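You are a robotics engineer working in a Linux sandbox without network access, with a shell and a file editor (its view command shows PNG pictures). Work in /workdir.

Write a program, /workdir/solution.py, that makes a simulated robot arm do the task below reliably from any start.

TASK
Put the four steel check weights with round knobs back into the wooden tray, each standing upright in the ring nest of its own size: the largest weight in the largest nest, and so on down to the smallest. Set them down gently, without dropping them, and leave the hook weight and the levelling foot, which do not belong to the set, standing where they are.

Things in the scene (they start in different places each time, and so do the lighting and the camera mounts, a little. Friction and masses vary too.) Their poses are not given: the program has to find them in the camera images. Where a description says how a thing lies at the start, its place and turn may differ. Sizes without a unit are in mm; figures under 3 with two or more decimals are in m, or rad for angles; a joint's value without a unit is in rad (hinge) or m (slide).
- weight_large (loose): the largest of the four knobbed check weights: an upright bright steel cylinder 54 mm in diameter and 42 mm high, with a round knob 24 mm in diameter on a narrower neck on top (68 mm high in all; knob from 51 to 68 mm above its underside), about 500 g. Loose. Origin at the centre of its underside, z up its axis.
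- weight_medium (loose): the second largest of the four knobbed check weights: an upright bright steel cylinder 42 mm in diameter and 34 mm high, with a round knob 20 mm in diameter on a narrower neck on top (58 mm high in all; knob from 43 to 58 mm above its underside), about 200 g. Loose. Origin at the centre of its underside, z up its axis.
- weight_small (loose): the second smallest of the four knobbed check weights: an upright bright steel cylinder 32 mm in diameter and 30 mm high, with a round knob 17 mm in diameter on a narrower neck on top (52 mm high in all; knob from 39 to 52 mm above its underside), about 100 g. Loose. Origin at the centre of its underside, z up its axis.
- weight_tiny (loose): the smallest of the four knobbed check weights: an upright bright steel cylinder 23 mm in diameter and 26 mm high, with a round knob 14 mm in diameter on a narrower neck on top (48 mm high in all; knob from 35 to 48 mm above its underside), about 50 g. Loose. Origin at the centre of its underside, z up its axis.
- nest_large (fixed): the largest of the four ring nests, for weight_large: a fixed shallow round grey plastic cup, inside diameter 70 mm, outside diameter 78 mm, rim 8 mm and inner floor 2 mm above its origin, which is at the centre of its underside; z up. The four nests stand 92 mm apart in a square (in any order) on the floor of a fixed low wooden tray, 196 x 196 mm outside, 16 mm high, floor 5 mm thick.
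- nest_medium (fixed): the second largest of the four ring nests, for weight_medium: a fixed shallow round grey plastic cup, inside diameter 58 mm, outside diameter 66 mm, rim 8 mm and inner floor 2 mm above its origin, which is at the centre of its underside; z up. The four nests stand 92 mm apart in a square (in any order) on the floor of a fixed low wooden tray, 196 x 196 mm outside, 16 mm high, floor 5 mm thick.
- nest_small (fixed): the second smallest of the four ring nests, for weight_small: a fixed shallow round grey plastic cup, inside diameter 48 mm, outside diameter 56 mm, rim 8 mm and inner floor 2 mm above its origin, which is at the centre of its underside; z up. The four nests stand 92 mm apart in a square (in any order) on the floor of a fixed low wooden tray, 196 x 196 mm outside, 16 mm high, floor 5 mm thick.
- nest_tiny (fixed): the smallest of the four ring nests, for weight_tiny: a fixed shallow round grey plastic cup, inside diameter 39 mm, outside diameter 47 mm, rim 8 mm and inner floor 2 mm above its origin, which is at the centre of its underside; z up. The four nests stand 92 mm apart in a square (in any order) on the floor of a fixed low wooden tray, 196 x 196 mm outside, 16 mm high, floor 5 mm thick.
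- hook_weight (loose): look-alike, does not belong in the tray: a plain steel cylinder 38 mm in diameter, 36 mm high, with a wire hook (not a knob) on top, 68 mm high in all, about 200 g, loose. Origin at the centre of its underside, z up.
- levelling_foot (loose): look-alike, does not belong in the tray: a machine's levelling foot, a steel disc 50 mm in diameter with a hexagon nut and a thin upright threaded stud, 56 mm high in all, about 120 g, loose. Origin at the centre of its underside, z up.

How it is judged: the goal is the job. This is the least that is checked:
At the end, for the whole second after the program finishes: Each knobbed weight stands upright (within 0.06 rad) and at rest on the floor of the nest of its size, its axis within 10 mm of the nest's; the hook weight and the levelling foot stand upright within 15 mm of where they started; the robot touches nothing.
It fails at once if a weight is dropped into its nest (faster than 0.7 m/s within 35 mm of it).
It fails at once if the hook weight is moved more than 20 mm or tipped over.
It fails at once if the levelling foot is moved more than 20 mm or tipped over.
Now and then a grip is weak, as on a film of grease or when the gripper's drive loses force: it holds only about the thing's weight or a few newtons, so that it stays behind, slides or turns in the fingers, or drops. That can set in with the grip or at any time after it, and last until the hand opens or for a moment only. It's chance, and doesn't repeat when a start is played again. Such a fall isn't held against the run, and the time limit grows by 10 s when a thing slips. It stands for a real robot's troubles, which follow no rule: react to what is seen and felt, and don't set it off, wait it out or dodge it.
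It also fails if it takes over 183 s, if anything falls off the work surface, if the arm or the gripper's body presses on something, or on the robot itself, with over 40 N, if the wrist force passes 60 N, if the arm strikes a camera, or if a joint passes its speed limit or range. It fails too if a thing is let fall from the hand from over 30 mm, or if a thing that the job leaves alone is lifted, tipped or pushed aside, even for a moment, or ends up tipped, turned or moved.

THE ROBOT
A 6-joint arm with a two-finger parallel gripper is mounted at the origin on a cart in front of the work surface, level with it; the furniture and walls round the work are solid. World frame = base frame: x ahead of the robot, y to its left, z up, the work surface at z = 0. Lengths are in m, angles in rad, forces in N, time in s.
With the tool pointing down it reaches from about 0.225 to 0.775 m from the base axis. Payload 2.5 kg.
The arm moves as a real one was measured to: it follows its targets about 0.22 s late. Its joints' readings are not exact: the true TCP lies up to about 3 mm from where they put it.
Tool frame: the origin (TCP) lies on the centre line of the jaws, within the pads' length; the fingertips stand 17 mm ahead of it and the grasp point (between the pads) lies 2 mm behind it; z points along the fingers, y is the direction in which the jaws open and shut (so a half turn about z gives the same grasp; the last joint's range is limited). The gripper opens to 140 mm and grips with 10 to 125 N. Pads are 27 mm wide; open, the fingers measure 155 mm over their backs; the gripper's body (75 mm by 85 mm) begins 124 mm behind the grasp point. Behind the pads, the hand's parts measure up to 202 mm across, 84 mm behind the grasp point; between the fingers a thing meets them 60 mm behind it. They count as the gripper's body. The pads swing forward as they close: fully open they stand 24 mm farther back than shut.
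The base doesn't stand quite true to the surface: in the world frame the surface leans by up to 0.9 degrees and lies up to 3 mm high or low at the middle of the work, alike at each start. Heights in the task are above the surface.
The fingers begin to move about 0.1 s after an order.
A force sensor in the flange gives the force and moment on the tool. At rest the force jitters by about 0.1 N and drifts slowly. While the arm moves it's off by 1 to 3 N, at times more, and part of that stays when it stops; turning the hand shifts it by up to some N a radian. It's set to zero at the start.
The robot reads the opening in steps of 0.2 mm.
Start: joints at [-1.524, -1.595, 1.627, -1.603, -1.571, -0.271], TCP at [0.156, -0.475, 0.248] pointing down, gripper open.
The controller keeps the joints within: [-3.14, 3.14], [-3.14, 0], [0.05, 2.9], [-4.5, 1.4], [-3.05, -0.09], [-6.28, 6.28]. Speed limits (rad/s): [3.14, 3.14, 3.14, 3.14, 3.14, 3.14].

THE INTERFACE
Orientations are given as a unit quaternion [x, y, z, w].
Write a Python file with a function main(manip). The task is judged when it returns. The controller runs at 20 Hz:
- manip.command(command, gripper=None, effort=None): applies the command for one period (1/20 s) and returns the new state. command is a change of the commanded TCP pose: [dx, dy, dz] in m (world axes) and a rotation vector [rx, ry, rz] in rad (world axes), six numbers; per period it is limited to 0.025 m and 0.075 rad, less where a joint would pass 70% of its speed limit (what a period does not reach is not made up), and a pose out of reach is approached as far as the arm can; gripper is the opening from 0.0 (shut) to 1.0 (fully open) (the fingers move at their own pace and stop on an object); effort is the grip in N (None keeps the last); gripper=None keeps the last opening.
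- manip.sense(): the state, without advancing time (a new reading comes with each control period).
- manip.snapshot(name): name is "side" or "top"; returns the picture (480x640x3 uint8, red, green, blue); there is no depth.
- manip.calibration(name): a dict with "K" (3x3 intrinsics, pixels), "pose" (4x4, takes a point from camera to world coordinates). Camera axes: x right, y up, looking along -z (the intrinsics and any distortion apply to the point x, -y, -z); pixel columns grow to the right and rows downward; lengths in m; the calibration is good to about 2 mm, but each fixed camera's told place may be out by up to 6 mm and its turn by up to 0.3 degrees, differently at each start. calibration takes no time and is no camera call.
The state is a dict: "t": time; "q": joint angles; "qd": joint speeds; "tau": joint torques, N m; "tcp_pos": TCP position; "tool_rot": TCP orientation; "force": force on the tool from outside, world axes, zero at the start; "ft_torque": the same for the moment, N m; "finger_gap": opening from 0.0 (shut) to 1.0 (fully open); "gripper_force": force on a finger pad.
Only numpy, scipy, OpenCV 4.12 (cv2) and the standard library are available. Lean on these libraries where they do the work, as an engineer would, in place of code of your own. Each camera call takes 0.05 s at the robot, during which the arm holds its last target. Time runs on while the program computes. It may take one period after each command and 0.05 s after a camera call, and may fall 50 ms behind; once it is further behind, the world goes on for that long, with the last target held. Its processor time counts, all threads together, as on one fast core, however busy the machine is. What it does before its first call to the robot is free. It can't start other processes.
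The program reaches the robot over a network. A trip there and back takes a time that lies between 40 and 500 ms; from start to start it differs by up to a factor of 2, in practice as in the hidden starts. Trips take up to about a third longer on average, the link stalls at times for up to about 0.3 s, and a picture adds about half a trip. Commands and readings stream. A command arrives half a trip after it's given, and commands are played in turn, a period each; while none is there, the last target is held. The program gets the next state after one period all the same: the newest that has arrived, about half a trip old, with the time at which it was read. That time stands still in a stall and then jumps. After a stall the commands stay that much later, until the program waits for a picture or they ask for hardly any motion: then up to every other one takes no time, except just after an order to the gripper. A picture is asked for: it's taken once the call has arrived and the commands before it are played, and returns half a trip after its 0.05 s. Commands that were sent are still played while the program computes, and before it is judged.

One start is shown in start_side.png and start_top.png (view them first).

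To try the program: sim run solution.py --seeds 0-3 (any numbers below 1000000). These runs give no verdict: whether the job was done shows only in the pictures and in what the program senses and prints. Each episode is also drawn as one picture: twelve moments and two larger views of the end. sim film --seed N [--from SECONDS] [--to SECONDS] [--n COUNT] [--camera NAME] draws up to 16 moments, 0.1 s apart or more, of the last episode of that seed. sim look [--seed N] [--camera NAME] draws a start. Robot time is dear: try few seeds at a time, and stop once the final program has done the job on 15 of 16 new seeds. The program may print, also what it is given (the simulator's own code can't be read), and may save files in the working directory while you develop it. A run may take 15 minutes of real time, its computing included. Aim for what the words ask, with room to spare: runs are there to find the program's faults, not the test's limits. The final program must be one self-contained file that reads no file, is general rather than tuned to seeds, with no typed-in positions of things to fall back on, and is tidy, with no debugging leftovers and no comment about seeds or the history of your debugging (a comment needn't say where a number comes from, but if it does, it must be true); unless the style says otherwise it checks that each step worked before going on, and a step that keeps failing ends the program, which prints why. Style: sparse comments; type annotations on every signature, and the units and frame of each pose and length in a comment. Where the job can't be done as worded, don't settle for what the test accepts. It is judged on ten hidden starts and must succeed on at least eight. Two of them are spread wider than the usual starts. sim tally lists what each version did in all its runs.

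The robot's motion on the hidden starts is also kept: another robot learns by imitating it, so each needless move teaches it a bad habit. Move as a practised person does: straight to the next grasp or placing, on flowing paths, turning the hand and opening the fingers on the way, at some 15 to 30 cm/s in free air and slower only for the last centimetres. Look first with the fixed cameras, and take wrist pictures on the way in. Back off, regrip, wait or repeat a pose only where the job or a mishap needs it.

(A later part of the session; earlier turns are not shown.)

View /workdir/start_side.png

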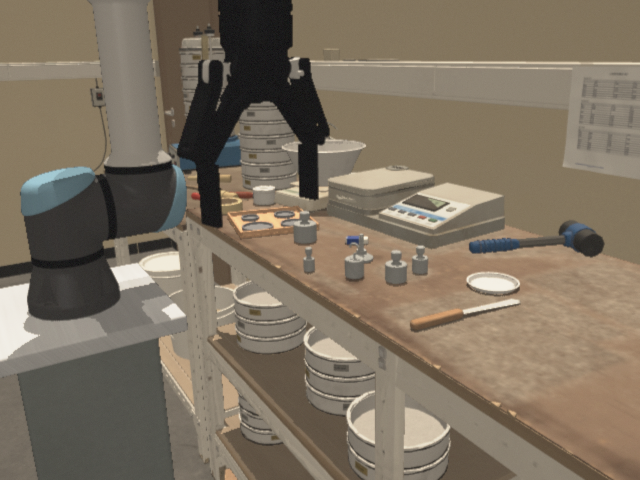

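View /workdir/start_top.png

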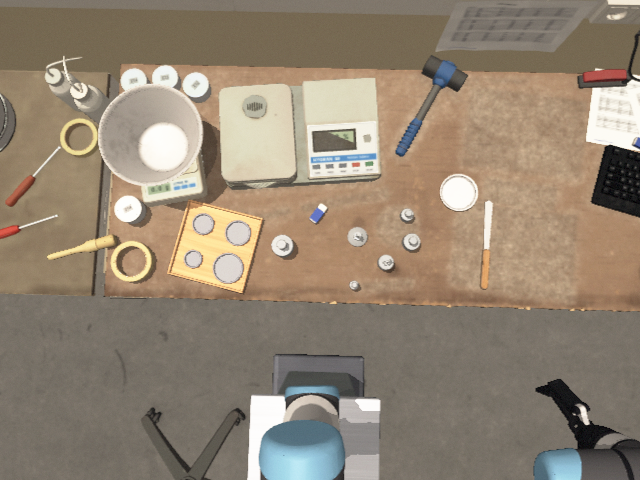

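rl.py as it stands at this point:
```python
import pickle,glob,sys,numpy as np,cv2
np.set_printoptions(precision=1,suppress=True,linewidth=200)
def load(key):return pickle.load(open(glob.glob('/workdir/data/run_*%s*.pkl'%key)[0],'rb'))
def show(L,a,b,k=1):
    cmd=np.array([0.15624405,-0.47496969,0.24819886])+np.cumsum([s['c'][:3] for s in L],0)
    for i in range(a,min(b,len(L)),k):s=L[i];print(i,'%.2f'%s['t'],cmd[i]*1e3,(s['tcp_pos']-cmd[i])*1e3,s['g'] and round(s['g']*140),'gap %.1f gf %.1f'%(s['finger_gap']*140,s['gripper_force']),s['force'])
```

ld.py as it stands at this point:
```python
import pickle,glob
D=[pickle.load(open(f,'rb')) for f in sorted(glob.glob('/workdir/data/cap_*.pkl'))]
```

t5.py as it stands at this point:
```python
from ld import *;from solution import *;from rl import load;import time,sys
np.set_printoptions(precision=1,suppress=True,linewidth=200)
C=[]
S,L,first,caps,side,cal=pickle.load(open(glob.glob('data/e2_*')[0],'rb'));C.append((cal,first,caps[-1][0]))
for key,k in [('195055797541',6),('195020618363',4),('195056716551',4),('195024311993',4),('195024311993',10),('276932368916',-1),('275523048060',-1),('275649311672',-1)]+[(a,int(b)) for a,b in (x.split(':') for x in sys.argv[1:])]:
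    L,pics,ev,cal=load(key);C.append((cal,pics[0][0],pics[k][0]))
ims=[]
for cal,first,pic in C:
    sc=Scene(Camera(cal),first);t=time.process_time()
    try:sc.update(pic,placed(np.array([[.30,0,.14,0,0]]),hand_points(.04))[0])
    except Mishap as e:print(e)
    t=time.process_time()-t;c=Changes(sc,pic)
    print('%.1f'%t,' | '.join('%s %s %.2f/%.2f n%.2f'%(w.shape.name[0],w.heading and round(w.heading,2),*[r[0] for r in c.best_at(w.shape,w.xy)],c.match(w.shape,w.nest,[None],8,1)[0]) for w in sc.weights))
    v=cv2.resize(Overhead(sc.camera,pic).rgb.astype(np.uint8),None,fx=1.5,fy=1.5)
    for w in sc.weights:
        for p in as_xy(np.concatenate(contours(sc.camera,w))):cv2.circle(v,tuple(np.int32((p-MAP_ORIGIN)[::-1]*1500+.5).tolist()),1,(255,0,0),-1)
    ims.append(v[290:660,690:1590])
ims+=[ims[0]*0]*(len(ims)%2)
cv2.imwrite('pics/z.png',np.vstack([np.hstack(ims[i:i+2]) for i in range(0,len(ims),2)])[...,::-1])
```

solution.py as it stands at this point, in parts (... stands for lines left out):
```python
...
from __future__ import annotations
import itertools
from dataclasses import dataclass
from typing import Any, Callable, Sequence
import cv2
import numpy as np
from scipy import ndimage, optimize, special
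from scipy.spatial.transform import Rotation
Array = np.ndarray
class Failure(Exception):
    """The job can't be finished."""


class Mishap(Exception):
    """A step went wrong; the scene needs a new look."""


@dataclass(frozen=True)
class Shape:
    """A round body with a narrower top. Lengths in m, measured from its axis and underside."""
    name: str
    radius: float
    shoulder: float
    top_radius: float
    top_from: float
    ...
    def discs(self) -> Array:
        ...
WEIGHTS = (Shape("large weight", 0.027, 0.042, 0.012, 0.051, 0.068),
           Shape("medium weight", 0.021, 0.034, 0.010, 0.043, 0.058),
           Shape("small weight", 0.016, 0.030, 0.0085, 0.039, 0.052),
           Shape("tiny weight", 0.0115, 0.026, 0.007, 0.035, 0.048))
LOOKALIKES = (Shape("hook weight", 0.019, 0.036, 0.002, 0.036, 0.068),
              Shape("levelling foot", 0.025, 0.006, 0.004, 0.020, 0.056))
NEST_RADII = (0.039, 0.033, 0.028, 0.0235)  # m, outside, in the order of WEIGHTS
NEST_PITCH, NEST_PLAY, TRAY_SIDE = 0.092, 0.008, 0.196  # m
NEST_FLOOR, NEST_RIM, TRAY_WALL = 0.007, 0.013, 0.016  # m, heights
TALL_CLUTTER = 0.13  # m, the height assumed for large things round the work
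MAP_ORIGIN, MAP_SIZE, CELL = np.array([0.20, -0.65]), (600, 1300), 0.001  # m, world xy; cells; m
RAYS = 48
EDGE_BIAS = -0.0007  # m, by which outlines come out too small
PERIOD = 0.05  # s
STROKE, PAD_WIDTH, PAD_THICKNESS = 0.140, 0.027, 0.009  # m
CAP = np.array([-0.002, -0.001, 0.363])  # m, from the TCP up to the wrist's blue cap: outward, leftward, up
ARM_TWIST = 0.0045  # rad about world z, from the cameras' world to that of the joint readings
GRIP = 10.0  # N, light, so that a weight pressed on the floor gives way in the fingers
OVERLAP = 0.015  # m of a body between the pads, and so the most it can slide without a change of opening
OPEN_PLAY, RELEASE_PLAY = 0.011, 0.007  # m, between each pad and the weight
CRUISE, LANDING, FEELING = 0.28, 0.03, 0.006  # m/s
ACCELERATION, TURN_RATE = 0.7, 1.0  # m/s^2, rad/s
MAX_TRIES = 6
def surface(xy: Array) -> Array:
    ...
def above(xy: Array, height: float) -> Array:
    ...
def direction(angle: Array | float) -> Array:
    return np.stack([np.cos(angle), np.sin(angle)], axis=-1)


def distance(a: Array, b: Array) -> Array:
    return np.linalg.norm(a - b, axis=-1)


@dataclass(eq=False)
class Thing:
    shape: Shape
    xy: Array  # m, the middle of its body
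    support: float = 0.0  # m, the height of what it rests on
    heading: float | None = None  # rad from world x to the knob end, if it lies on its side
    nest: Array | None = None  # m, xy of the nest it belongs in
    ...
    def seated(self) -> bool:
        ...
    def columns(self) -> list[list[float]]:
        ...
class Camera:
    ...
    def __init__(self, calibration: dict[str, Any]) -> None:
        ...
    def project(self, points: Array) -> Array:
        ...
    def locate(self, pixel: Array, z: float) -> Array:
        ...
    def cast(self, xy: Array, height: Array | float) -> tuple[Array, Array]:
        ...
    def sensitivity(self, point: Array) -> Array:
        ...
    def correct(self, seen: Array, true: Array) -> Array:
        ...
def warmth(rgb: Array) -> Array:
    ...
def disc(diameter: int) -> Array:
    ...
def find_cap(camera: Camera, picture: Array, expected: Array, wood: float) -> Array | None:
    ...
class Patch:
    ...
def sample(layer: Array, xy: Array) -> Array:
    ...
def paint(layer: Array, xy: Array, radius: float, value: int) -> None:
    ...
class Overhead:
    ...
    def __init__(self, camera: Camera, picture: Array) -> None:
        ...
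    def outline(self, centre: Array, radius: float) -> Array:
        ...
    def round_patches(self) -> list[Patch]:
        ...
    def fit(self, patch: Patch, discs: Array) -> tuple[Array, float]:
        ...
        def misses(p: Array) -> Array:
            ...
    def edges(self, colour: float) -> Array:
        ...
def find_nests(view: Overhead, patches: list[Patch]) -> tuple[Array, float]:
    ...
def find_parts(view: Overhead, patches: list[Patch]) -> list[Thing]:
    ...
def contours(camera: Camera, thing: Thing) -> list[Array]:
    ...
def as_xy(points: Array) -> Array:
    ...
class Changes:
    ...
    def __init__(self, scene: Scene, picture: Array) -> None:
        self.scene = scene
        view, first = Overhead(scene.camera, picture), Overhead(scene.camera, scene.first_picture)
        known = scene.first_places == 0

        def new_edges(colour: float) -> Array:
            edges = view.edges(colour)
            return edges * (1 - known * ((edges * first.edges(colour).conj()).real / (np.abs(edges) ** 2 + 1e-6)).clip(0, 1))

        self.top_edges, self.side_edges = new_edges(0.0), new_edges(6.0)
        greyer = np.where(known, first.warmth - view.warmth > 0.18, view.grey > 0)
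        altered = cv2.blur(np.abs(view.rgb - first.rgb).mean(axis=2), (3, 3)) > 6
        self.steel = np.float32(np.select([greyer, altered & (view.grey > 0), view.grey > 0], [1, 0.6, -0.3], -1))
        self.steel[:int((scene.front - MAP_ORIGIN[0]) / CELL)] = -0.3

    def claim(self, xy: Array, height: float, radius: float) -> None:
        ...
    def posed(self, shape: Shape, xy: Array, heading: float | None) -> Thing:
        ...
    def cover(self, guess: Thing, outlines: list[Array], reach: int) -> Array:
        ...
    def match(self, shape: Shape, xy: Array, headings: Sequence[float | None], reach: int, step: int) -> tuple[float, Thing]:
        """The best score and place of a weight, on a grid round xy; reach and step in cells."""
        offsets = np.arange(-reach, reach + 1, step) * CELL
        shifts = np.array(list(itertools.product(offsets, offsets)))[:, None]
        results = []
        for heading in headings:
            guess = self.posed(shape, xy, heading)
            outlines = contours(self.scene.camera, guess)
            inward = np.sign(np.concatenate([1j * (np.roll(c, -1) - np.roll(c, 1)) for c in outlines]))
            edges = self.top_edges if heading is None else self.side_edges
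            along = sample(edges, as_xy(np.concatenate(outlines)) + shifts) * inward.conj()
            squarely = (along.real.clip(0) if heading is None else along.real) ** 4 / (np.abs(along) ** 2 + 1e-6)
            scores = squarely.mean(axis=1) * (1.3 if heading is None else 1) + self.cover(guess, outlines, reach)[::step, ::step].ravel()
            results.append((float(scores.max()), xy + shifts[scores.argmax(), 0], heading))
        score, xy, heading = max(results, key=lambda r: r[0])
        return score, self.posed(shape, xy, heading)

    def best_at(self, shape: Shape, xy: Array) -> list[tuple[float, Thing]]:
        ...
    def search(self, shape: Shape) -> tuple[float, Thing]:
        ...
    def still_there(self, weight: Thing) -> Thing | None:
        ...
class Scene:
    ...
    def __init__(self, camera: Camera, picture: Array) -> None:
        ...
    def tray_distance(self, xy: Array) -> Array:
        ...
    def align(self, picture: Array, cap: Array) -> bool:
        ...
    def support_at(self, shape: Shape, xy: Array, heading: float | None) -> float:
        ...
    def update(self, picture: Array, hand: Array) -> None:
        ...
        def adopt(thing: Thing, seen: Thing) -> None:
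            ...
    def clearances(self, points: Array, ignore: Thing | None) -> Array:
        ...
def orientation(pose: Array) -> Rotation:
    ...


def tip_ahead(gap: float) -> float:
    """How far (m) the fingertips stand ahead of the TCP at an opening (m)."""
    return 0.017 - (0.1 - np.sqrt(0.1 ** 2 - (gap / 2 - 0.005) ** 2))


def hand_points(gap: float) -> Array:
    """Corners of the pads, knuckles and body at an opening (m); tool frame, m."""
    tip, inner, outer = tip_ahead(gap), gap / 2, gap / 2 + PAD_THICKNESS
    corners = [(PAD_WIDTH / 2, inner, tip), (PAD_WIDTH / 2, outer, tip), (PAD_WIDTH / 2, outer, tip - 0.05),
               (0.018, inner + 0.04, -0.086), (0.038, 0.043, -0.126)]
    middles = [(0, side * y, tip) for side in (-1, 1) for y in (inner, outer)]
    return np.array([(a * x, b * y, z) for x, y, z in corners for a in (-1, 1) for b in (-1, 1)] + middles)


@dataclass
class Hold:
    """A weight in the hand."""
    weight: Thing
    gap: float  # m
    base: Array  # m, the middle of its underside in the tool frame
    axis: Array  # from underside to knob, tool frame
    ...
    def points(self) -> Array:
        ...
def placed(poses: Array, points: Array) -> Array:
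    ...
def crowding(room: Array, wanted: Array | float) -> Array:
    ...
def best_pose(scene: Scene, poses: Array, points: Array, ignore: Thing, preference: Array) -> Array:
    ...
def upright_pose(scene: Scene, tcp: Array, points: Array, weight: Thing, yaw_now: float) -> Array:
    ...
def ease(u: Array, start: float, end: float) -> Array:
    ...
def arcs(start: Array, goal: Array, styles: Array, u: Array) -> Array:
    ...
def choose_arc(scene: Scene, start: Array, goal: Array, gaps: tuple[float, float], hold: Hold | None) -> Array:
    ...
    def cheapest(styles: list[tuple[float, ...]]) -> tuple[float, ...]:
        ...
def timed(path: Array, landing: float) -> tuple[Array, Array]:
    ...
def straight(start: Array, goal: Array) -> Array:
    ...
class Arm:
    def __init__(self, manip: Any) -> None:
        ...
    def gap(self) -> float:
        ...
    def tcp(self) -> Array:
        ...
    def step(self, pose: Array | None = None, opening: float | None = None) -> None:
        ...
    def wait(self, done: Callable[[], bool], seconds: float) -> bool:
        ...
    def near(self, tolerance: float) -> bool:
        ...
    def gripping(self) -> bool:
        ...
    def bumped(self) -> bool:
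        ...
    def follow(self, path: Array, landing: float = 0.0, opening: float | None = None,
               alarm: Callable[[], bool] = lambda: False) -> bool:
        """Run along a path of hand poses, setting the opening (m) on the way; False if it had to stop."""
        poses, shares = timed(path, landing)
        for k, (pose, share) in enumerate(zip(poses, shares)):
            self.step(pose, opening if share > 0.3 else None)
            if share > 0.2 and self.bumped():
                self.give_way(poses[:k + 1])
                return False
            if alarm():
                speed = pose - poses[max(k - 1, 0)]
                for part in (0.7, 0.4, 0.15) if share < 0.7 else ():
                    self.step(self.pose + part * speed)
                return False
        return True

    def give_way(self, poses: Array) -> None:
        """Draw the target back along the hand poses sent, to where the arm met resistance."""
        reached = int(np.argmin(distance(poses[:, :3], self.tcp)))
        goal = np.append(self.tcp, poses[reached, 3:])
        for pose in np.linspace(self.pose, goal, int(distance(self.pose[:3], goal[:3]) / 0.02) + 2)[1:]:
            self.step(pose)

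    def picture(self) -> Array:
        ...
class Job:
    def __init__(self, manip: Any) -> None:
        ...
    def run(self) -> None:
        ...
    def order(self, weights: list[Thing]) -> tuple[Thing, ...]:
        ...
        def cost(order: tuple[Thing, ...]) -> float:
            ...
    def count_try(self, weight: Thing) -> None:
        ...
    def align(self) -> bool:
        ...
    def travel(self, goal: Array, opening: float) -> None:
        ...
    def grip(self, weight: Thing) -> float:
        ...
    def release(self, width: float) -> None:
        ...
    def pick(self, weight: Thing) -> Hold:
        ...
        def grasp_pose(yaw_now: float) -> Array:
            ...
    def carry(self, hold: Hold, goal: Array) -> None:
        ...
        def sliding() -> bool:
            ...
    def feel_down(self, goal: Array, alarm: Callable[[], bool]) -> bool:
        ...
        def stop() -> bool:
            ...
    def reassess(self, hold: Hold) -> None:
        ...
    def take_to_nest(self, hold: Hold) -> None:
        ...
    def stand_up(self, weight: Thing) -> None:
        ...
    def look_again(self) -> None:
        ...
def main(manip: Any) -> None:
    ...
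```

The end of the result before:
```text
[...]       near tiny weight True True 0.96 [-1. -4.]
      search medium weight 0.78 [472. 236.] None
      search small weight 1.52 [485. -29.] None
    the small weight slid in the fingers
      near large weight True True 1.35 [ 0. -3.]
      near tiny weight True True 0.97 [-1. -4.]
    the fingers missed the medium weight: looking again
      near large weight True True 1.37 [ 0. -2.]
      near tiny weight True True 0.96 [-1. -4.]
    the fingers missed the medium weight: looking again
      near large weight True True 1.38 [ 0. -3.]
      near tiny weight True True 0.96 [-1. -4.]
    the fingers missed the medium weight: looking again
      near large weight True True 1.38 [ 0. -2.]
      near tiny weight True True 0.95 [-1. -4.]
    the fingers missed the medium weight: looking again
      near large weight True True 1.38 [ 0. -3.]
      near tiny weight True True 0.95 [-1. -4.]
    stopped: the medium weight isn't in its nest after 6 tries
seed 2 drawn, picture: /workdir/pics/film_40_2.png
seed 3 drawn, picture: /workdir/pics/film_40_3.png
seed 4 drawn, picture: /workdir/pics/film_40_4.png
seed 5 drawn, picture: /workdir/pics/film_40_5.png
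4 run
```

```bash
cd /workdir; python3 - <<'E'
from rl import *
for key in ('399609389749','399506367385','399577704471'):
    L,pics,ev,cal=load(key);print(key,[(e[0],e[1]) for e in ev],len(pics))
    for e in ev:
        if e[0]=='reassess':show(L,e[1]-16,e[1]+4);print()
L,pics,ev,cal=load('399506367385');i=[e[1] for e in ev if e[0]=='release'][-1];show(L,i-12,i,2)
r=[]
for k in (4,6,8):
  r.append(np.hstack([cv2.resize(pics[k][0][190:310,150:300],None,fx=4,fy=4,interpolation=cv2.INTER_CUBIC),cv2.resize(pics[k-1][0][180:260,200:320],None,fx=6,fy=6,interpolation=cv2.INTER_CUBIC)]))
cv2.imwrite('pics/z.png',np.vstack(r)[...,::-1])
E
sim film --seed 4 --from 18 --to 36.6 --n 16 --camera side
```

View /workdir/pics/z.png

View /workdir/pics/film_40_4.png

```text
399609389749 [('pick', 0), ('grip', 60), ('carry', 73), ('release', 138), ('pick', 139), ('grip', 178), ('look_again', 244), ('pick', 270), ('grip', 300), ('look_again', 362), ('stand_up', 390), ('grip', 433), ('carry', 450), ('release', 535), ('look_again', 542), ('pick', 585), ('grip', 627), ('carry', 641), ('release', 699), ('pick', 705), ('grip', 735), ('carry', 748), ('release', 796), ('pick', 802), ('grip', 855), ('carry', 868), ('reassess', 876), ('release', 984), ('look_again', 990)] 11
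860 48.38 [ 513.1 -205.4   31.1] [-0.2  2.4  7.2] None gap 44.9 gf 0.0 [-0.3 -0.5 -0.3]
861 48.46 [ 513.1 -205.4   31.1] [-0.1  1.2  3.7] None gap 44.9 gf 0.0 [ 0.1 -0.6  0.4]
862 48.52 [ 513.1 -205.4   31.1] [-0.1  0.7  2.2] None gap 44.9 gf 0.0 [-0.1 -0.8  0.5]
863 48.53 [ 513.1 -205.4   31.1] [-0.1  0.6  1.9] None gap 44.9 gf 0.0 [-0.4 -0.9  0.3]
864 48.61 [ 513.1 -205.4   31.1] [-0.1  0.3  1. ] None gap 40.9 gf 0.0 [ 0.1 -0.6 -0.2]
865 48.63 [ 513.1 -205.4   31.1] [-0.1  0.3  0.8] None gap 35.0 gf 0.0 [-0.2 -0.5 -0. ]
866 48.70 [ 513.1 -205.4   31.1] [0.  0.1 0.5] None gap 21.9 gf 13.2 [-0.4 -0.2  4.6]
867 48.75 [ 513.1 -205.4   31.1] [0.1 0.  0.5] None gap 21.9 gf 13.2 [-0.7  0.2  4.8]
868 48.80 [ 513.1 -205.4   31.4] [ 0.2 -0.1  0.2] None gap 21.9 gf 13.3 [-0.8  0.1  5.3]
869 48.86 [ 513.1 -205.4   32.5] [ 0.2 -0.1 -1. ] None gap 21.9 gf 13.3 [-1.3  0.   6. ]
870 48.92 [ 513.1 -205.4   35.1] [ 0.2 -0.1 -3.5] None gap 21.9 gf 13.3 [-1.2  0.6  6.3]
871 48.96 [ 513.1 -205.2   39.3] [ 0.2 -0.3 -7.9] None gap 21.7 gf 13.1 [-0.1 -0.1  1.5]
872 49.01 [ 513.  -204.5   44.9] [  0.3  -0.9 -13.6] None gap 22.5 gf 5.3 [-0.2 -0.3  0.8]
873 49.06 [ 512.9 -204.    48.9] [  0.3  -1.4 -17.6] None gap 22.6 gf 3.9 [ 0.  -0.5  0.3]
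874 49.11 [ 512.9 -203.8   51.1] [  0.2  -1.6 -19.7] None gap 22.6 gf 3.7 [-0.1  0.1 -0.6]
875 49.15 [ 512.9 -203.7   52. ] [  0.2  -1.7 -20. ] None gap 22.6 gf 3.6 [ 0.2 -0.1 -0.9]
876 49.21 [ 512.9 -203.7   52. ] [  0.1  -1.6 -18.5] None gap 22.6 gf 3.4 [-0.6 -0.5 -0.9]
877 49.26 [ 512.9 -203.7   52. ] [  0.1  -1.4 -16.2] None gap 21.5 gf 13.2 [-0.3 -0.5 -0.7]
878 49.30 [ 512.9 -203.7   52. ] [  0.1  -1.3 -13.6] None gap 21.5 gf 13.2 [ 0.1 -0.2 -1.2]
879 49.36 [ 512.9 -203.7   52. ] [ 0.2 -1.  -9.9] None gap 21.5 gf 13.2 [-0.3 -0.5 -1. ]

399506367385 [('pick', 0), ('grip', 60), ('carry', 73), ('release', 176), ('pick', 177), ('grip', 214), ('look_again', 281), ('pick', 310), ('grip', 368), ('look_again', 438), ('pick', 466), ('grip', 508), ('carry', 523), ('release', 592), ('pick', 599), ('grip', 632), ('carry', 646), ('release', 685), ('pick', 691), ('grip', 738), ('carry', 751), ('reassess', 782), ('release', 865), ('look_again', 871), ('pick', 904), ('grip', 932), ('release', 944), ('look_again', 945), ('pick', 979), ('grip', 1006), ('release', 1018), ('look_again', 1019), ('pick', 1053), ('grip', 1080), ('release', 1092), ('look_again', 1093), ('pick', 1127), ('grip', 1154), ('release', 1166), ('look_again', 1167)] 17
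766 42.48 [445.3  62.   84.5] [ 28.  -77.  -20.3] None gap 31.0 gf 12.4 [-1.9 -7.  -1.7]
767 42.53 [444.5  75.7  86.1] [ 24.8 -83.9 -18.1] None gap 31.0 gf 12.4 [-2.1 -5.8 -0.8]
768 42.58 [444.5  89.3  87.5] [ 20.5 -89.2 -16.2] None gap 31.0 gf 12.4 [-2.  -5.9 -0.8]
769 42.62 [445.2 103.   88.8] [ 16.3 -94.8 -15. ] None gap 31.0 gf 12.4 [-1.9 -6.1 -0.7]
770 42.67 [446.6 116.6  90. ] [ 11.2 -97.7 -13.5] None gap 31.0 gf 12.4 [-1.7 -5.6 -0.8]
771 42.73 [448.4 130.2  91. ] [  5.6 -97.7 -11.8] None gap 31.0 gf 12.4 [-2.3 -5.8  0. ]
772 42.77 [450.7 143.7  91.9] [   1.2 -101.1  -11. ] None gap 31.0 gf 12.4 [-2.4 -6.1 -1.1]
773 42.83 [453.3 157.2  92.6] [  -3.4 -101.9   -9.8] None gap 31.0 gf 12.4 [-2.8 -6.6 -1. ]
774 42.88 [456.1 170.6  93.1] [  -7.6 -100.3   -8.3] None gap 31.0 gf 12.4 [-2.2 -6.1 -1.4]
775 42.92 [459.2 183.8  93.1] [ -11.  -104.8   -7.2] None gap 31.0 gf 12.4 [-1.5 -5.9 -0.3]
776 42.97 [462.1 196.4  92.5] [ -13.9 -104.1   -5.2] None gap 31.0 gf 12.4 [-2.9 -4.9 -0.9]
777 43.02 [464.7 207.6  91.2] [ -15.8 -102.1   -2.6] None gap 31.0 gf 12.4 [-1.4 -5.1 -0.6]
778 43.06 [466.9 217.1  89.1] [ -17.  -100.5    0.5] None gap 31.0 gf 12.4 [-1.3 -5.2 -1.1]
779 43.13 [468.4 224.6  86.2] [-16. -88.   5.] None gap 31.0 gf 12.4 [-3.1 -6.1 -0.6]
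780 43.18 [469.5 230.2  82.4] [-14.9 -80.4   9.5] None gap 31.0 gf 12.4 [-1.7 -6.  -1. ]
781 43.21 [470.2 234.3  77.6] [-14.3 -77.8  14.5] None gap 31.3 gf 7.0 [-1.4 -5.7  0.3]
782 43.27 [470.2 234.3  77.6] [-11.4 -62.8  14.7] None gap 30.8 gf 12.1 [-1.9 -5.4 -0.8]
783 43.31 [470.2 234.3  77.6] [ -9.4 -52.6  14.4] None gap 30.8 gf 12.1 [-1.7 -6.5 -0.3]
784 43.38 [470.2 234.3  77.6] [ -6.1 -36.   12.7] None gap 30.8 gf 12.1 [-1.2 -5.6 -1.3]
785 43.42 [470.2 234.3  77.6] [ -4.8 -29.5  11.5] None gap 30.8 gf 12.1 [-2.1 -5.1 -0.8]

399577704471 [('pick', 0), ('grip', 65), ('carry', 85), ('release', 150), ('pick', 151), ('grip', 190), ('look_again', 253), ('stand_up', 286), ('grip', 334), ('carry', 350), ('reassess', 368), ('look_again', 374), ('pick', 413), ('grip', 445), ('carry', 462), ('release', 514), ('stand_up', 521), ('grip', 556), ('carry', 572)] 7
352 20.83 [537.   54.4  31.1] [ 0.1 -0.  -3.8] None gap 41.2 gf 13.3 [8.6 1.4 2.2]
353 20.88 [537.   54.4  35.4] [ 0.1 -0.  -8.1] None gap 41.2 gf 13.3 [8.7 1.5 2.3]
354 20.91 [537.   54.4  41.3] [  0.1  -0.  -14. ] None gap 41.2 gf 13.3 [8.6 1.4 2.3]
355 20.96 [537.   54.5  48.1] [  0.1  -0.1 -20.9] None gap 41.2 gf 13.3 [8.4 1.5 2.5]
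356 21.02 [537.   54.7  54.6] [  0.1  -0.3 -27.4] None gap 41.2 gf 13.3 [8.8 1.4 1.8]
357 21.09 [537.   54.9  59.7] [ -0.1  -0.5 -32.4] None gap 41.2 gf 13.1 [ 8.4  1.7 -0.5]
358 21.13 [537.1  55.1  63.3] [ -0.2  -0.7 -35.6] None gap 41.2 gf 13.1 [ 7.9  2.  -0.2]
359 21.18 [537.1  55.4  65.6] [ -0.3  -1.  -37. ] None gap 41.2 gf 12.9 [ 8.4  1.7 -0.6]
360 21.24 [537.2  55.7  67.2] [ -0.4  -1.2 -36.5] None gap 41.1 gf 12.5 [ 8.4  1.6 -1. ]
361 21.28 [537.2  56.   68.4] [ -0.4  -1.5 -35.3] None gap 41.1 gf 11.8 [ 8.4  2.2 -1.5]
362 21.31 [537.2  56.2  69.3] [ -0.5  -1.7 -34.4] None gap 41.1 gf 11.3 [ 8.7  1.9 -1.3]
363 21.36 [537.3  56.5  70.1] [ -0.5  -2.  -30.9] None gap 41.1 gf 9.2 [ 7.7  2.2 -1.4]
364 21.38 [537.3  56.7  70.7] [ -0.5  -2.3 -30. ] None gap 41.1 gf 8.0 [ 8.2  1.2 -0.5]
365 21.43 [537.4  57.   71.3] [ -0.4  -2.6 -25.7] None gap 40.6 gf 4.4 [8.2 1.4 0.6]
366 21.53 [537.4  57.2  71.8] [  0.1  -2.5 -16.2] None gap 29.9 gf 11.4 [ 7.1  1.  13.1]
367 21.58 [537.5  54.7  55.6] [0.4 0.3 3.8] None gap 20.3 gf 14.5 [ 5.8  0.8 23.3]
368 21.63 [537.5  54.7  55.6] [0.8 0.7 7. ] None gap 6.5 gf 15.3 [ 8.2  1.2 29.6]
369 21.68 [537.5  54.7  55.6] [0.2 0.9 8.7] None gap 0.2 gf 2.6 [8.6 2.2 6.2]
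370 21.73 [537.5  54.7  55.6] [-0.9  1.2  9.4] None gap 0.0 gf 0.0 [ 8.1  1.9 -1. ]
371 21.75 [537.5  54.7  55.6] [-1.1  1.3  9.6] None gap 0.0 gf 0.0 [7.8 2.3 0. ]

1154 65.42 [485.4 329.5  45.5] [-4.1  0.1 26. ] None gap 64.0 gf 0.0 [-0.6 -5.6  0.8]
1156 65.53 [485.4 329.5  45.5] [-1.7  0.  13.1] None gap 64.0 gf 0.0 [-1.6 -5.7 -0.1]
1158 65.62 [485.4 329.5  45.5] [-0.7 -0.   6.1] 0.0 gap 64.0 gf 0.0 [-2.4 -5.9  0.1]
1160 65.72 [485.4 329.5  45.5] [-0.4 -0.   2.8] None gap 64.0 gf 0.0 [-2.5 -6.2 -0.1]
1162 65.83 [485.4 329.5  45.5] [-0.2 -0.   1.1] None gap 64.0 gf 0.0 [-1.6 -5.3  0.2]
1164 65.92 [485.4 329.5  45.5] [0.  0.1 0.6] None gap 48.8 gf 9.8 [-4.7 -6.2  8. ]
picture: /workdir/pics/part_1_4.png
```

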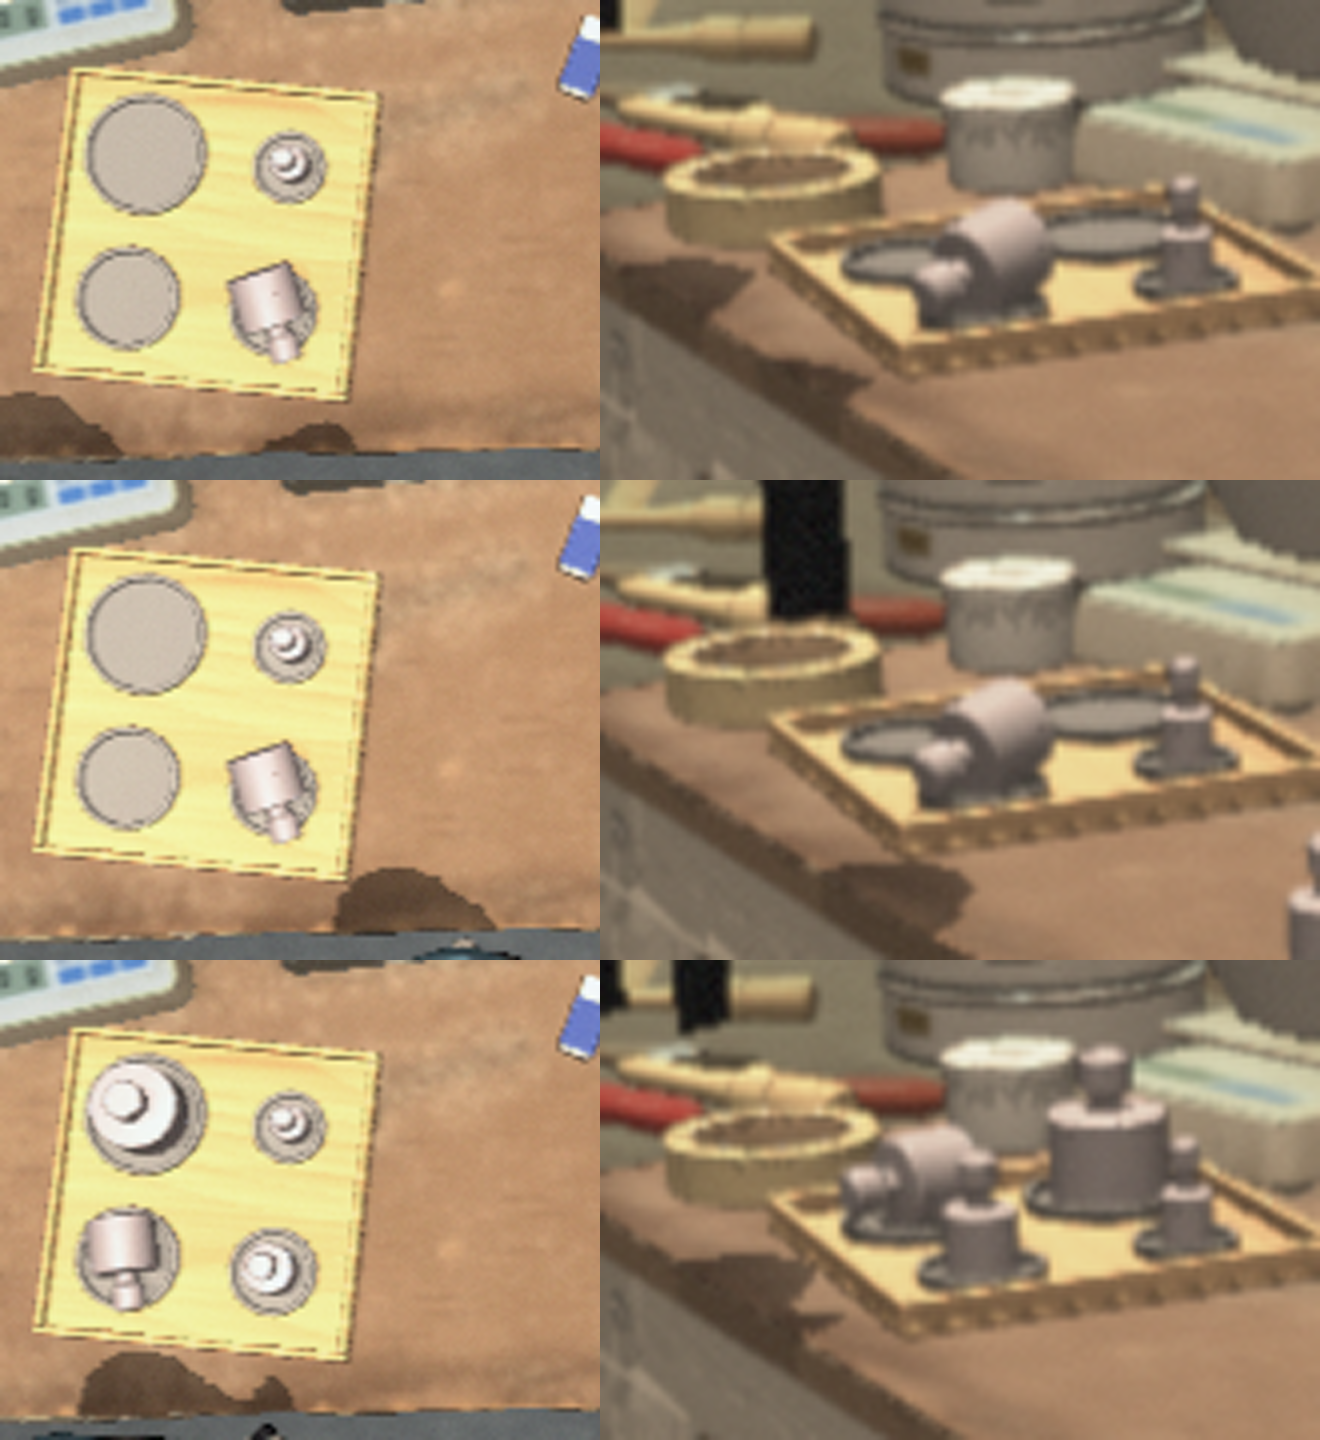

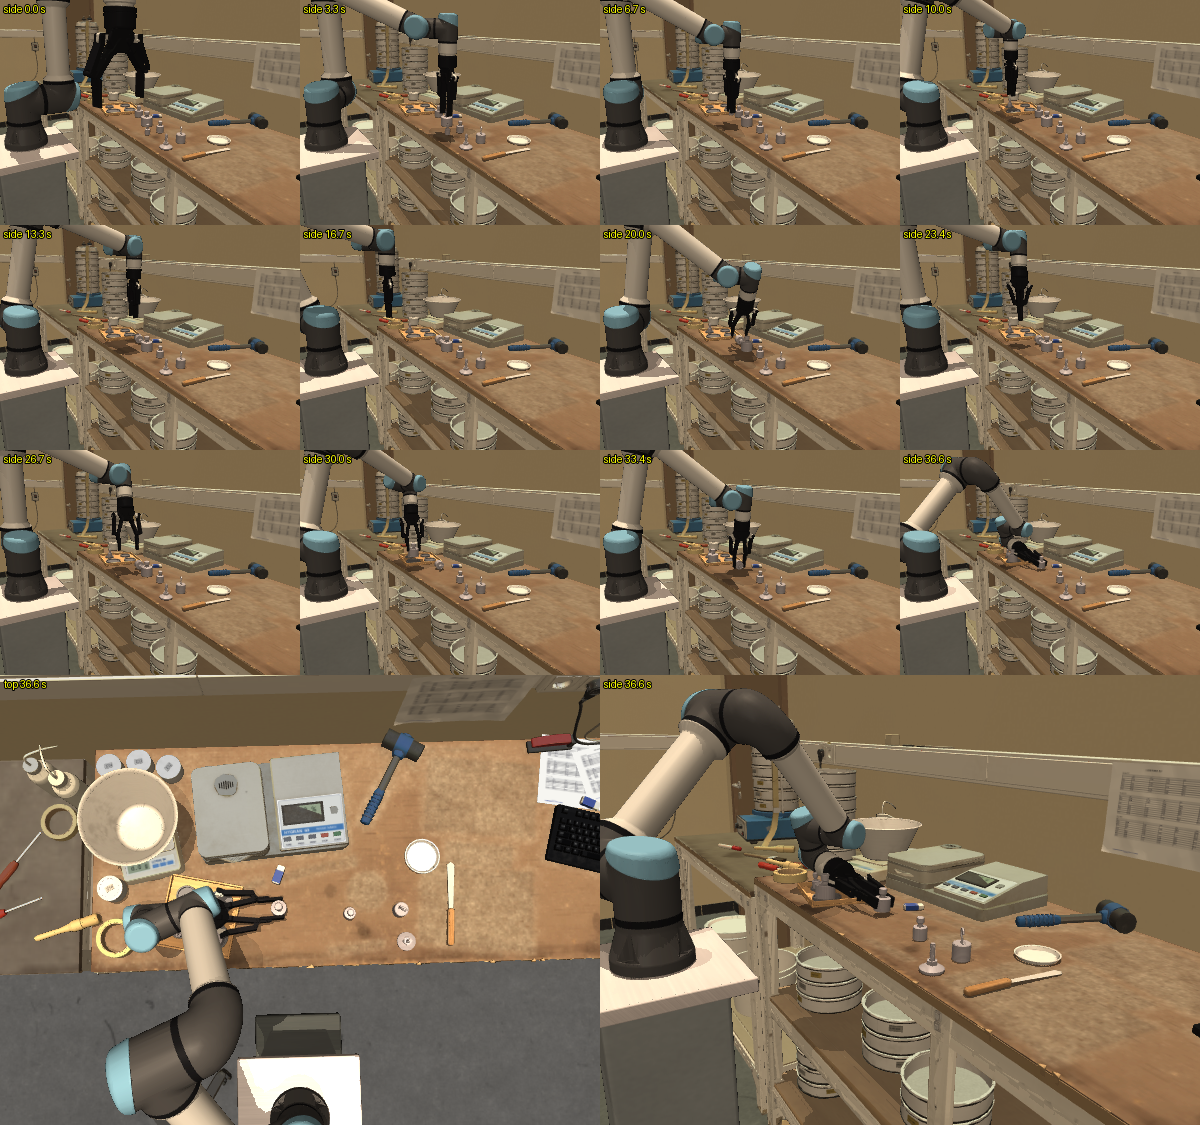

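```bash
cd /workdir; python3 - <<'E'
s=open('solution.py').read()
def rep(a,b):
    global s
    assert s.count(a)==1,(s.count(a),a);s=s.replace(a,b)
a=s.index("def hand_points(");b=s.index("@dataclass\nclass Hold")
s=s[:a]+'''def hand_points(gap: float) -> Array:
    """Points over the fingers, knuckles and body at an opening (m); tool frame, m."""
    tip, inner = tip_ahead(gap), gap / 2
    pads = itertools.product((-PAD_WIDTH / 2, 0, PAD_WIDTH / 2), (inner, inner + PAD_THICKNESS), (tip, tip - 0.025, tip - 0.05))
    links = itertools.product((-0.019, 0.019), np.linspace(0.01, inner + 0.04, 3), (-0.062, -0.086, -0.11))
    body = itertools.product((-0.04, 0.04), (0.015, 0.043), (-0.126, -0.155, -0.185, -0.215))
    half = np.array([*pads, *links, *body])
    return np.vstack([half, half * [1, -1, 1]])


'''+s[b:]
rep("""            if share > 0.2 and self.bumped():
                self.give_way(poses[:k + 1])
                return False
            if alarm():
                speed = pose - poses[max(k - 1, 0)]
                for part in (0.7, 0.4, 0.15) if share < 0.7 else ():
                    self.step(self.pose + part * speed)
                return False
""","""            if alarm():
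                speed = pose - poses[max(k - 1, 0)]
                for part in (0.7, 0.4, 0.15) if share < 0.7 else ():
                    self.step(self.pose + part * speed)
                return False
            if share > 0.2 and self.bumped():
                self.give_way(poses[:k + 1])
                return False
""")
rep("""        goal = np.append(self.tcp, poses[reached, 3:])
""","""        goal = np.append(self.tcp, poses[reached, 3:])
        goal[2] = max(goal[2], self.pose[2])
""")
rep("""        altered = cv2.blur(np.abs(view.rgb - first.rgb).mean(axis=2), (3, 3)) > 6
""","""        altered = cv2.morphologyEx(cv2.blur(np.abs(view.rgb - first.rgb).mean(axis=2), (3, 3)), cv2.MORPH_CLOSE, disc(11)) > 6
""")
open('solution.py','w').write(s)
E
python3 t5.py 399506367385:4 399506367385:8 399473208357:4 399609389749:6 399609389749:-1; python3 t2.py | cut -c1-150 | head -8
```

```text
1.6 l None 1.70/1.04 n-0.18 | m 1.83 1.02/1.16 n-0.27 | s None 1.44/0.79 n-0.25 | t 1.52 1.20/1.48 n-0.01
1.2 l 3.14 1.10/1.35 n0.61 | m None 1.63/1.02 n0.56 | s None 0.98/0.68 n1.00 | t None 1.27/0.39 n0.41
0.8 l None 1.65/1.04 n-0.21 | m 1.52 1.06/1.29 n-0.27 | s None 0.89/0.64 n0.91 | t None 1.20/0.27 n-0.14
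1.2 l None 1.83/1.16 n0.68 | m 3.25 0.79/1.14 n0.63 | s None 1.47/0.81 n0.51 | t None 0.91/0.62 n0.93
0.9 l None 1.70/1.02 n0.13 | m 4.34 1.27/1.60 n-0.28 | s None 1.45/0.71 n-0.25 | t None 0.91/0.46 n0.89
1.5 l None 1.72/0.99 n0.31 | m None 1.61/0.95 n-0.28 | s None 1.44/0.72 n-0.25 | t None 0.91/0.44 n0.89
1.7 l None 1.15/0.86 n1.16 | m None 1.04/0.79 n1.03 | s None 0.88/0.72 n0.87 | t None 0.69/0.52 n0.67
1.9 l None 1.37/0.84 n1.34 | m None 1.14/0.74 n1.18 | s None 1.08/0.63 n1.08 | t None 0.81/0.46 n0.79
1.4 l None 1.21/0.76 n1.21 | m None 1.21/0.71 n1.21 | s None 1.05/0.60 n1.04 | t None 1.00/0.43 n0.96
1.2 l None 1.83/1.16 n0.68 | m None 0.82/0.69 n0.62 | s None 1.47/0.80 n0.96 | t None 0.93/0.66 n0.94
1.8 l None 1.35/0.83 n1.35 | m None 0.97/0.92 n0.96 | s None 1.04/0.74 n1.07 | t None 0.95/0.58 n0.95
the small weight isn't to be seen
0.7 l None 1.66/1.07 n-0.29 | m 4.82 1.07/1.16 n-0.08 | s None -0.81/-0.81 n0.93 | t None 1.20/0.30 n-0.17
1.2 l 5.34 0.88/1.21 n0.64 | m None 1.62/1.02 n0.71 | s None 0.99/0.72 n1.01 | t None 1.30/0.44 n0.39
2.0 l None 1.29/0.86 n1.25 | m None 1.02/0.80 n1.04 | s None 1.00/0.72 n1.02 | t 4.45 1.10/1.13 n0.82
0 0.37 0.03 21.6 0.378 m e 9 g26/15 c17 h 90 y  0,  0 | s e 6 g58/14 c21 h 85 y  0,  0 | t e 4 g17/14 c14 h113 y 45, 45 | l e 4 g127/17 c17 h113 y 45,
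1 0.29 0.03 19.6 0.386 m e 8 g22/15 c17 h 89 y  0,  0 | s e 5 g20/14 c21 h 62 y-45,-45 | t e 5 g79/13 c39 h 62 y-22,-22 | l e 5 g37/17 c18 h 99 y-22,-
2 0.39 0.04 19.1 0.387 s e 8 g35/14 c22 h 62 y  0,  0 | l e 4 g75/17 c36 h 62 y  0,  0 | m e 4 g22/15 c22 h 62 y  0,  0 | t e 4 g36/14 c23 h 61 y  0, 
3 0.32 0.03 18.6 0.383 s e 9 g51/14 c20 h 94 y  0,  0 | m e 4 g34/15 c34 h 62 y  0,  0 | t e 5 g22/14 c23 h 61 y  0,  0 | l e 5 g62/17 c28 h 93 y  0, 
4 0.31 0.04 18.1 0.377 t e 8 g31/14 c23 h 62 y  0,  0 | m e 5 g37/ 7 c48 h 62 y -7, -7 | l e 5 g39/17 c36 h 62 y -7, -7 | s e 5 g46/14 c19 h 94 y -7, 
5 0.29 0.04 21.6 0.381 t e 9 g39/14 c17 h 90 y  0,  0 | m e 5 g19/15 c21 h 62 y -7, -7 | s e 5 g16/14 c17 h109 y-22,-22 | l e 5 g49/17 c16 h 86 y-22,-
6 0.21 0.03 19.9 0.382 t e 8 g33/14 c14 h 98 y  0,  0 | s e 5 g107/14 c43 h 63 y  0,  0 | l e 4 g46/17 c34 h 62 y  0,  0 | m e 5 g70/15 c17 h 77 y  0,
7 0.27 0.04 19.9 0.384 l e 8 g27/17 c23 h 62 y  0,  0 | s e 4 g54/14 c45 h 62 y  0,  0 | t e 3 g17/14 c20 h114 y  0,  0 | m e 5 g62/15 c25 h 93 y  0,
```

```bash
cd /workdir; python3 - <<'E'
s=open('solution.py').read()
def rep(a,b):
    global s
    assert s.count(a)==1,(s.count(a),a);s=s.replace(a,b)
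rep("""    links = itertools.product((-0.019, 0.019), np.linspace(0.01, inner + 0.04, 3), (-0.062, -0.086, -0.11))
""","""    links = [(x, y, z) for z, flare in ((-0.062, 0.025), (-0.086, 0.04), (-0.11, 0.04))
             for x in (-0.019, 0.019) for y in np.linspace(0.01, inner + flare, 3)]
""")
rep("""        self.steel = np.float32(np.select([greyer, altered & (view.grey > 0), view.grey > 0], [1, 0.6, -0.3], -1))
""","""        shadow = (view.rgb[..., 2] < first.rgb[..., 2]) & (cv2.blur(np.abs(self.top_edges), (9, 9)) < 0.4)
        self.steel = np.float32(np.select([greyer, view.grey == 0, altered & ~shadow], [1, -1, 0.6], -0.3))
""")
a=s.index("            inward = np.sign(");b=s.index("            results.append((float(scores.max())")
s=s[:a]+'''            rim = as_xy(np.concatenate(outlines)) + shifts
            inward = np.sign(np.concatenate([1j * (np.roll(c, -1) - np.roll(c, 1)) for c in outlines]))
            scores = self.cover(guess, outlines, reach)[::step, ::step].ravel()
            if heading is None:
                along = sample(self.top_edges, rim) * inward.conj()
                scores += 1.3 * (along.real.clip(0) ** 4 / (np.abs(along) ** 2 + 1e-6)).mean(axis=1)
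            else:
                along = sample(self.side_edges, rim) * inward.conj()
                scores += (along.real ** 4 / (np.abs(along) ** 2 + 1e-6)).mean(axis=1)
                flank = as_xy(0.65 * outlines[0] + 0.35 * outlines[0].mean()) + shifts  # its shading runs across the axis
                scores -= 0.6 * (sample(self.top_edges, flank) ** 2 * np.exp(-2j * heading)).real.mean(axis=1)
'''+s[b:]
open('solution.py','w').write(s)
E
cat > t5.py <<'E'
from ld import *;from solution import *;from rl import load;import time,sys
np.set_printoptions(precision=1,suppress=True,linewidth=200)
C=[]
S,L,first,caps,side,cal=pickle.load(open(glob.glob('data/e2_*')[0],'rb'));C.append((cal,first,caps[-1][0],'',caps[-1][1]))
for key,k,pl in [('195055797541',6,'s'),('195020618363',4,'s'),('195056716551',4,'t'),('195024311993',4,'t'),('276932368916',-1,'lmst'),('275523048060',-1,'lmst'),('399506367385',4,'t'),('399506367385',8,'lmst'),('399473208357',4,'s'),('399609389749',6,'s'),('399609389749',-1,'lmst')]:
    L,pics,ev,cal=load(key);C.append((cal,pics[0][0],pics[k][0],pl,pics[k][1]))
ims=[]
for cal,first,pic,pl,st in C:
    sc=Scene(Camera(cal),first);t=time.process_time()
    for w in sc.weights:
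        if w.shape.name[0] in pl:w.xy=w.nest.copy();w.support=.007
    try:sc.update(pic,st['tcp_pos']+Rotation.from_quat(st['tool_rot']).apply(hand_points(st['finger_gap']*.14)))
    except Mishap as e:print(e)
    t=time.process_time()-t;c=Changes(sc,pic)
    print('%.1f'%t,' | '.join('%s %s %.2f/%.2f n%.2f'%(w.shape.name[0],w.heading and round(w.heading,2),*[r[0] for r in c.best_at(w.shape,w.xy)],c.match(w.shape,w.nest,[None],8,1)[0]) for w in sc.weights))
    v=cv2.resize(Overhead(sc.camera,pic).rgb.astype(np.uint8),None,fx=1.5,fy=1.5)
    for w in sc.weights:
        for p in as_xy(np.concatenate(contours(sc.camera,w))):cv2.circle(v,tuple(np.int32((p-MAP_ORIGIN)[::-1]*1500+.5).tolist()),1,(255,0,0),-1)
    ims.append(v[290:660,990:1590])
cv2.imwrite('pics/z.png',np.vstack([np.hstack(ims[i:i+3]) for i in range(0,len(ims),3)])[...,::-1])
E
python3 t5.py
```

View /workdir/pics/z.png

```text
1.8 l None 1.70/1.11 n-0.19 | m 1.83 1.01/1.37 n-0.27 | s None 1.44/0.84 n-0.25 | t 1.52 1.20/1.92 n-0.13
0.9 l 3.14 1.10/1.45 n-0.31 | m None 1.63/1.07 n-0.28 | s None 0.96/0.60 n0.96 | t None 1.27/0.40 n0.24
0.7 l None 1.65/1.11 n-0.23 | m 1.52 1.05/1.47 n-0.27 | s None 0.88/0.59 n0.86 | t None 1.20/0.31 n-0.15
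0.6 l None 1.83/1.27 n-0.33 | m 3.14 0.83/1.36 n-0.23 | s None 1.47/0.86 n-0.20 | t None 0.84/0.43 n0.85
0.7 l None 1.70/1.05 n-0.21 | m 4.29 1.28/1.92 n-0.28 | s None 1.45/0.82 n-0.25 | t None 0.84/0.50 n0.84
0.4 l None 1.07/0.85 n1.09 | m None 0.97/0.79 n0.97 | s None 0.78/0.61 n0.77 | t None 0.67/0.53 n0.66
0.4 l None 1.35/0.83 n1.32 | m None 1.18/0.81 n1.18 | s None 1.10/0.73 n1.08 | t None 0.79/0.57 n0.79
0.6 l None 1.83/1.29 n-0.33 | m 3.5 0.73/0.89 n-0.30 | s None 1.47/0.90 n0.94 | t None 0.94/0.56 n0.93
0.7 l None 1.32/0.89 n1.35 | m 3.04 0.95/1.15 n0.94 | s None 1.06/0.64 n1.06 | t None 0.95/0.56 n0.95
0.8 l None 1.66/1.11 n-0.29 | m 2.09 1.01/1.20 n-0.16 | s None 0.91/1.32 n0.90 | t None 1.20/0.32 n-0.17
0.9 l 5.39 0.87/1.40 n-0.31 | m None 1.62/1.07 n0.34 | s None 0.96/0.61 n0.96 | t None 1.30/0.43 n-0.18
0.4 l None 1.15/0.84 n1.14 | m None 0.99/0.82 n0.99 | s None 0.97/0.62 n0.97 | t None 0.81/0.49 n0.78
```

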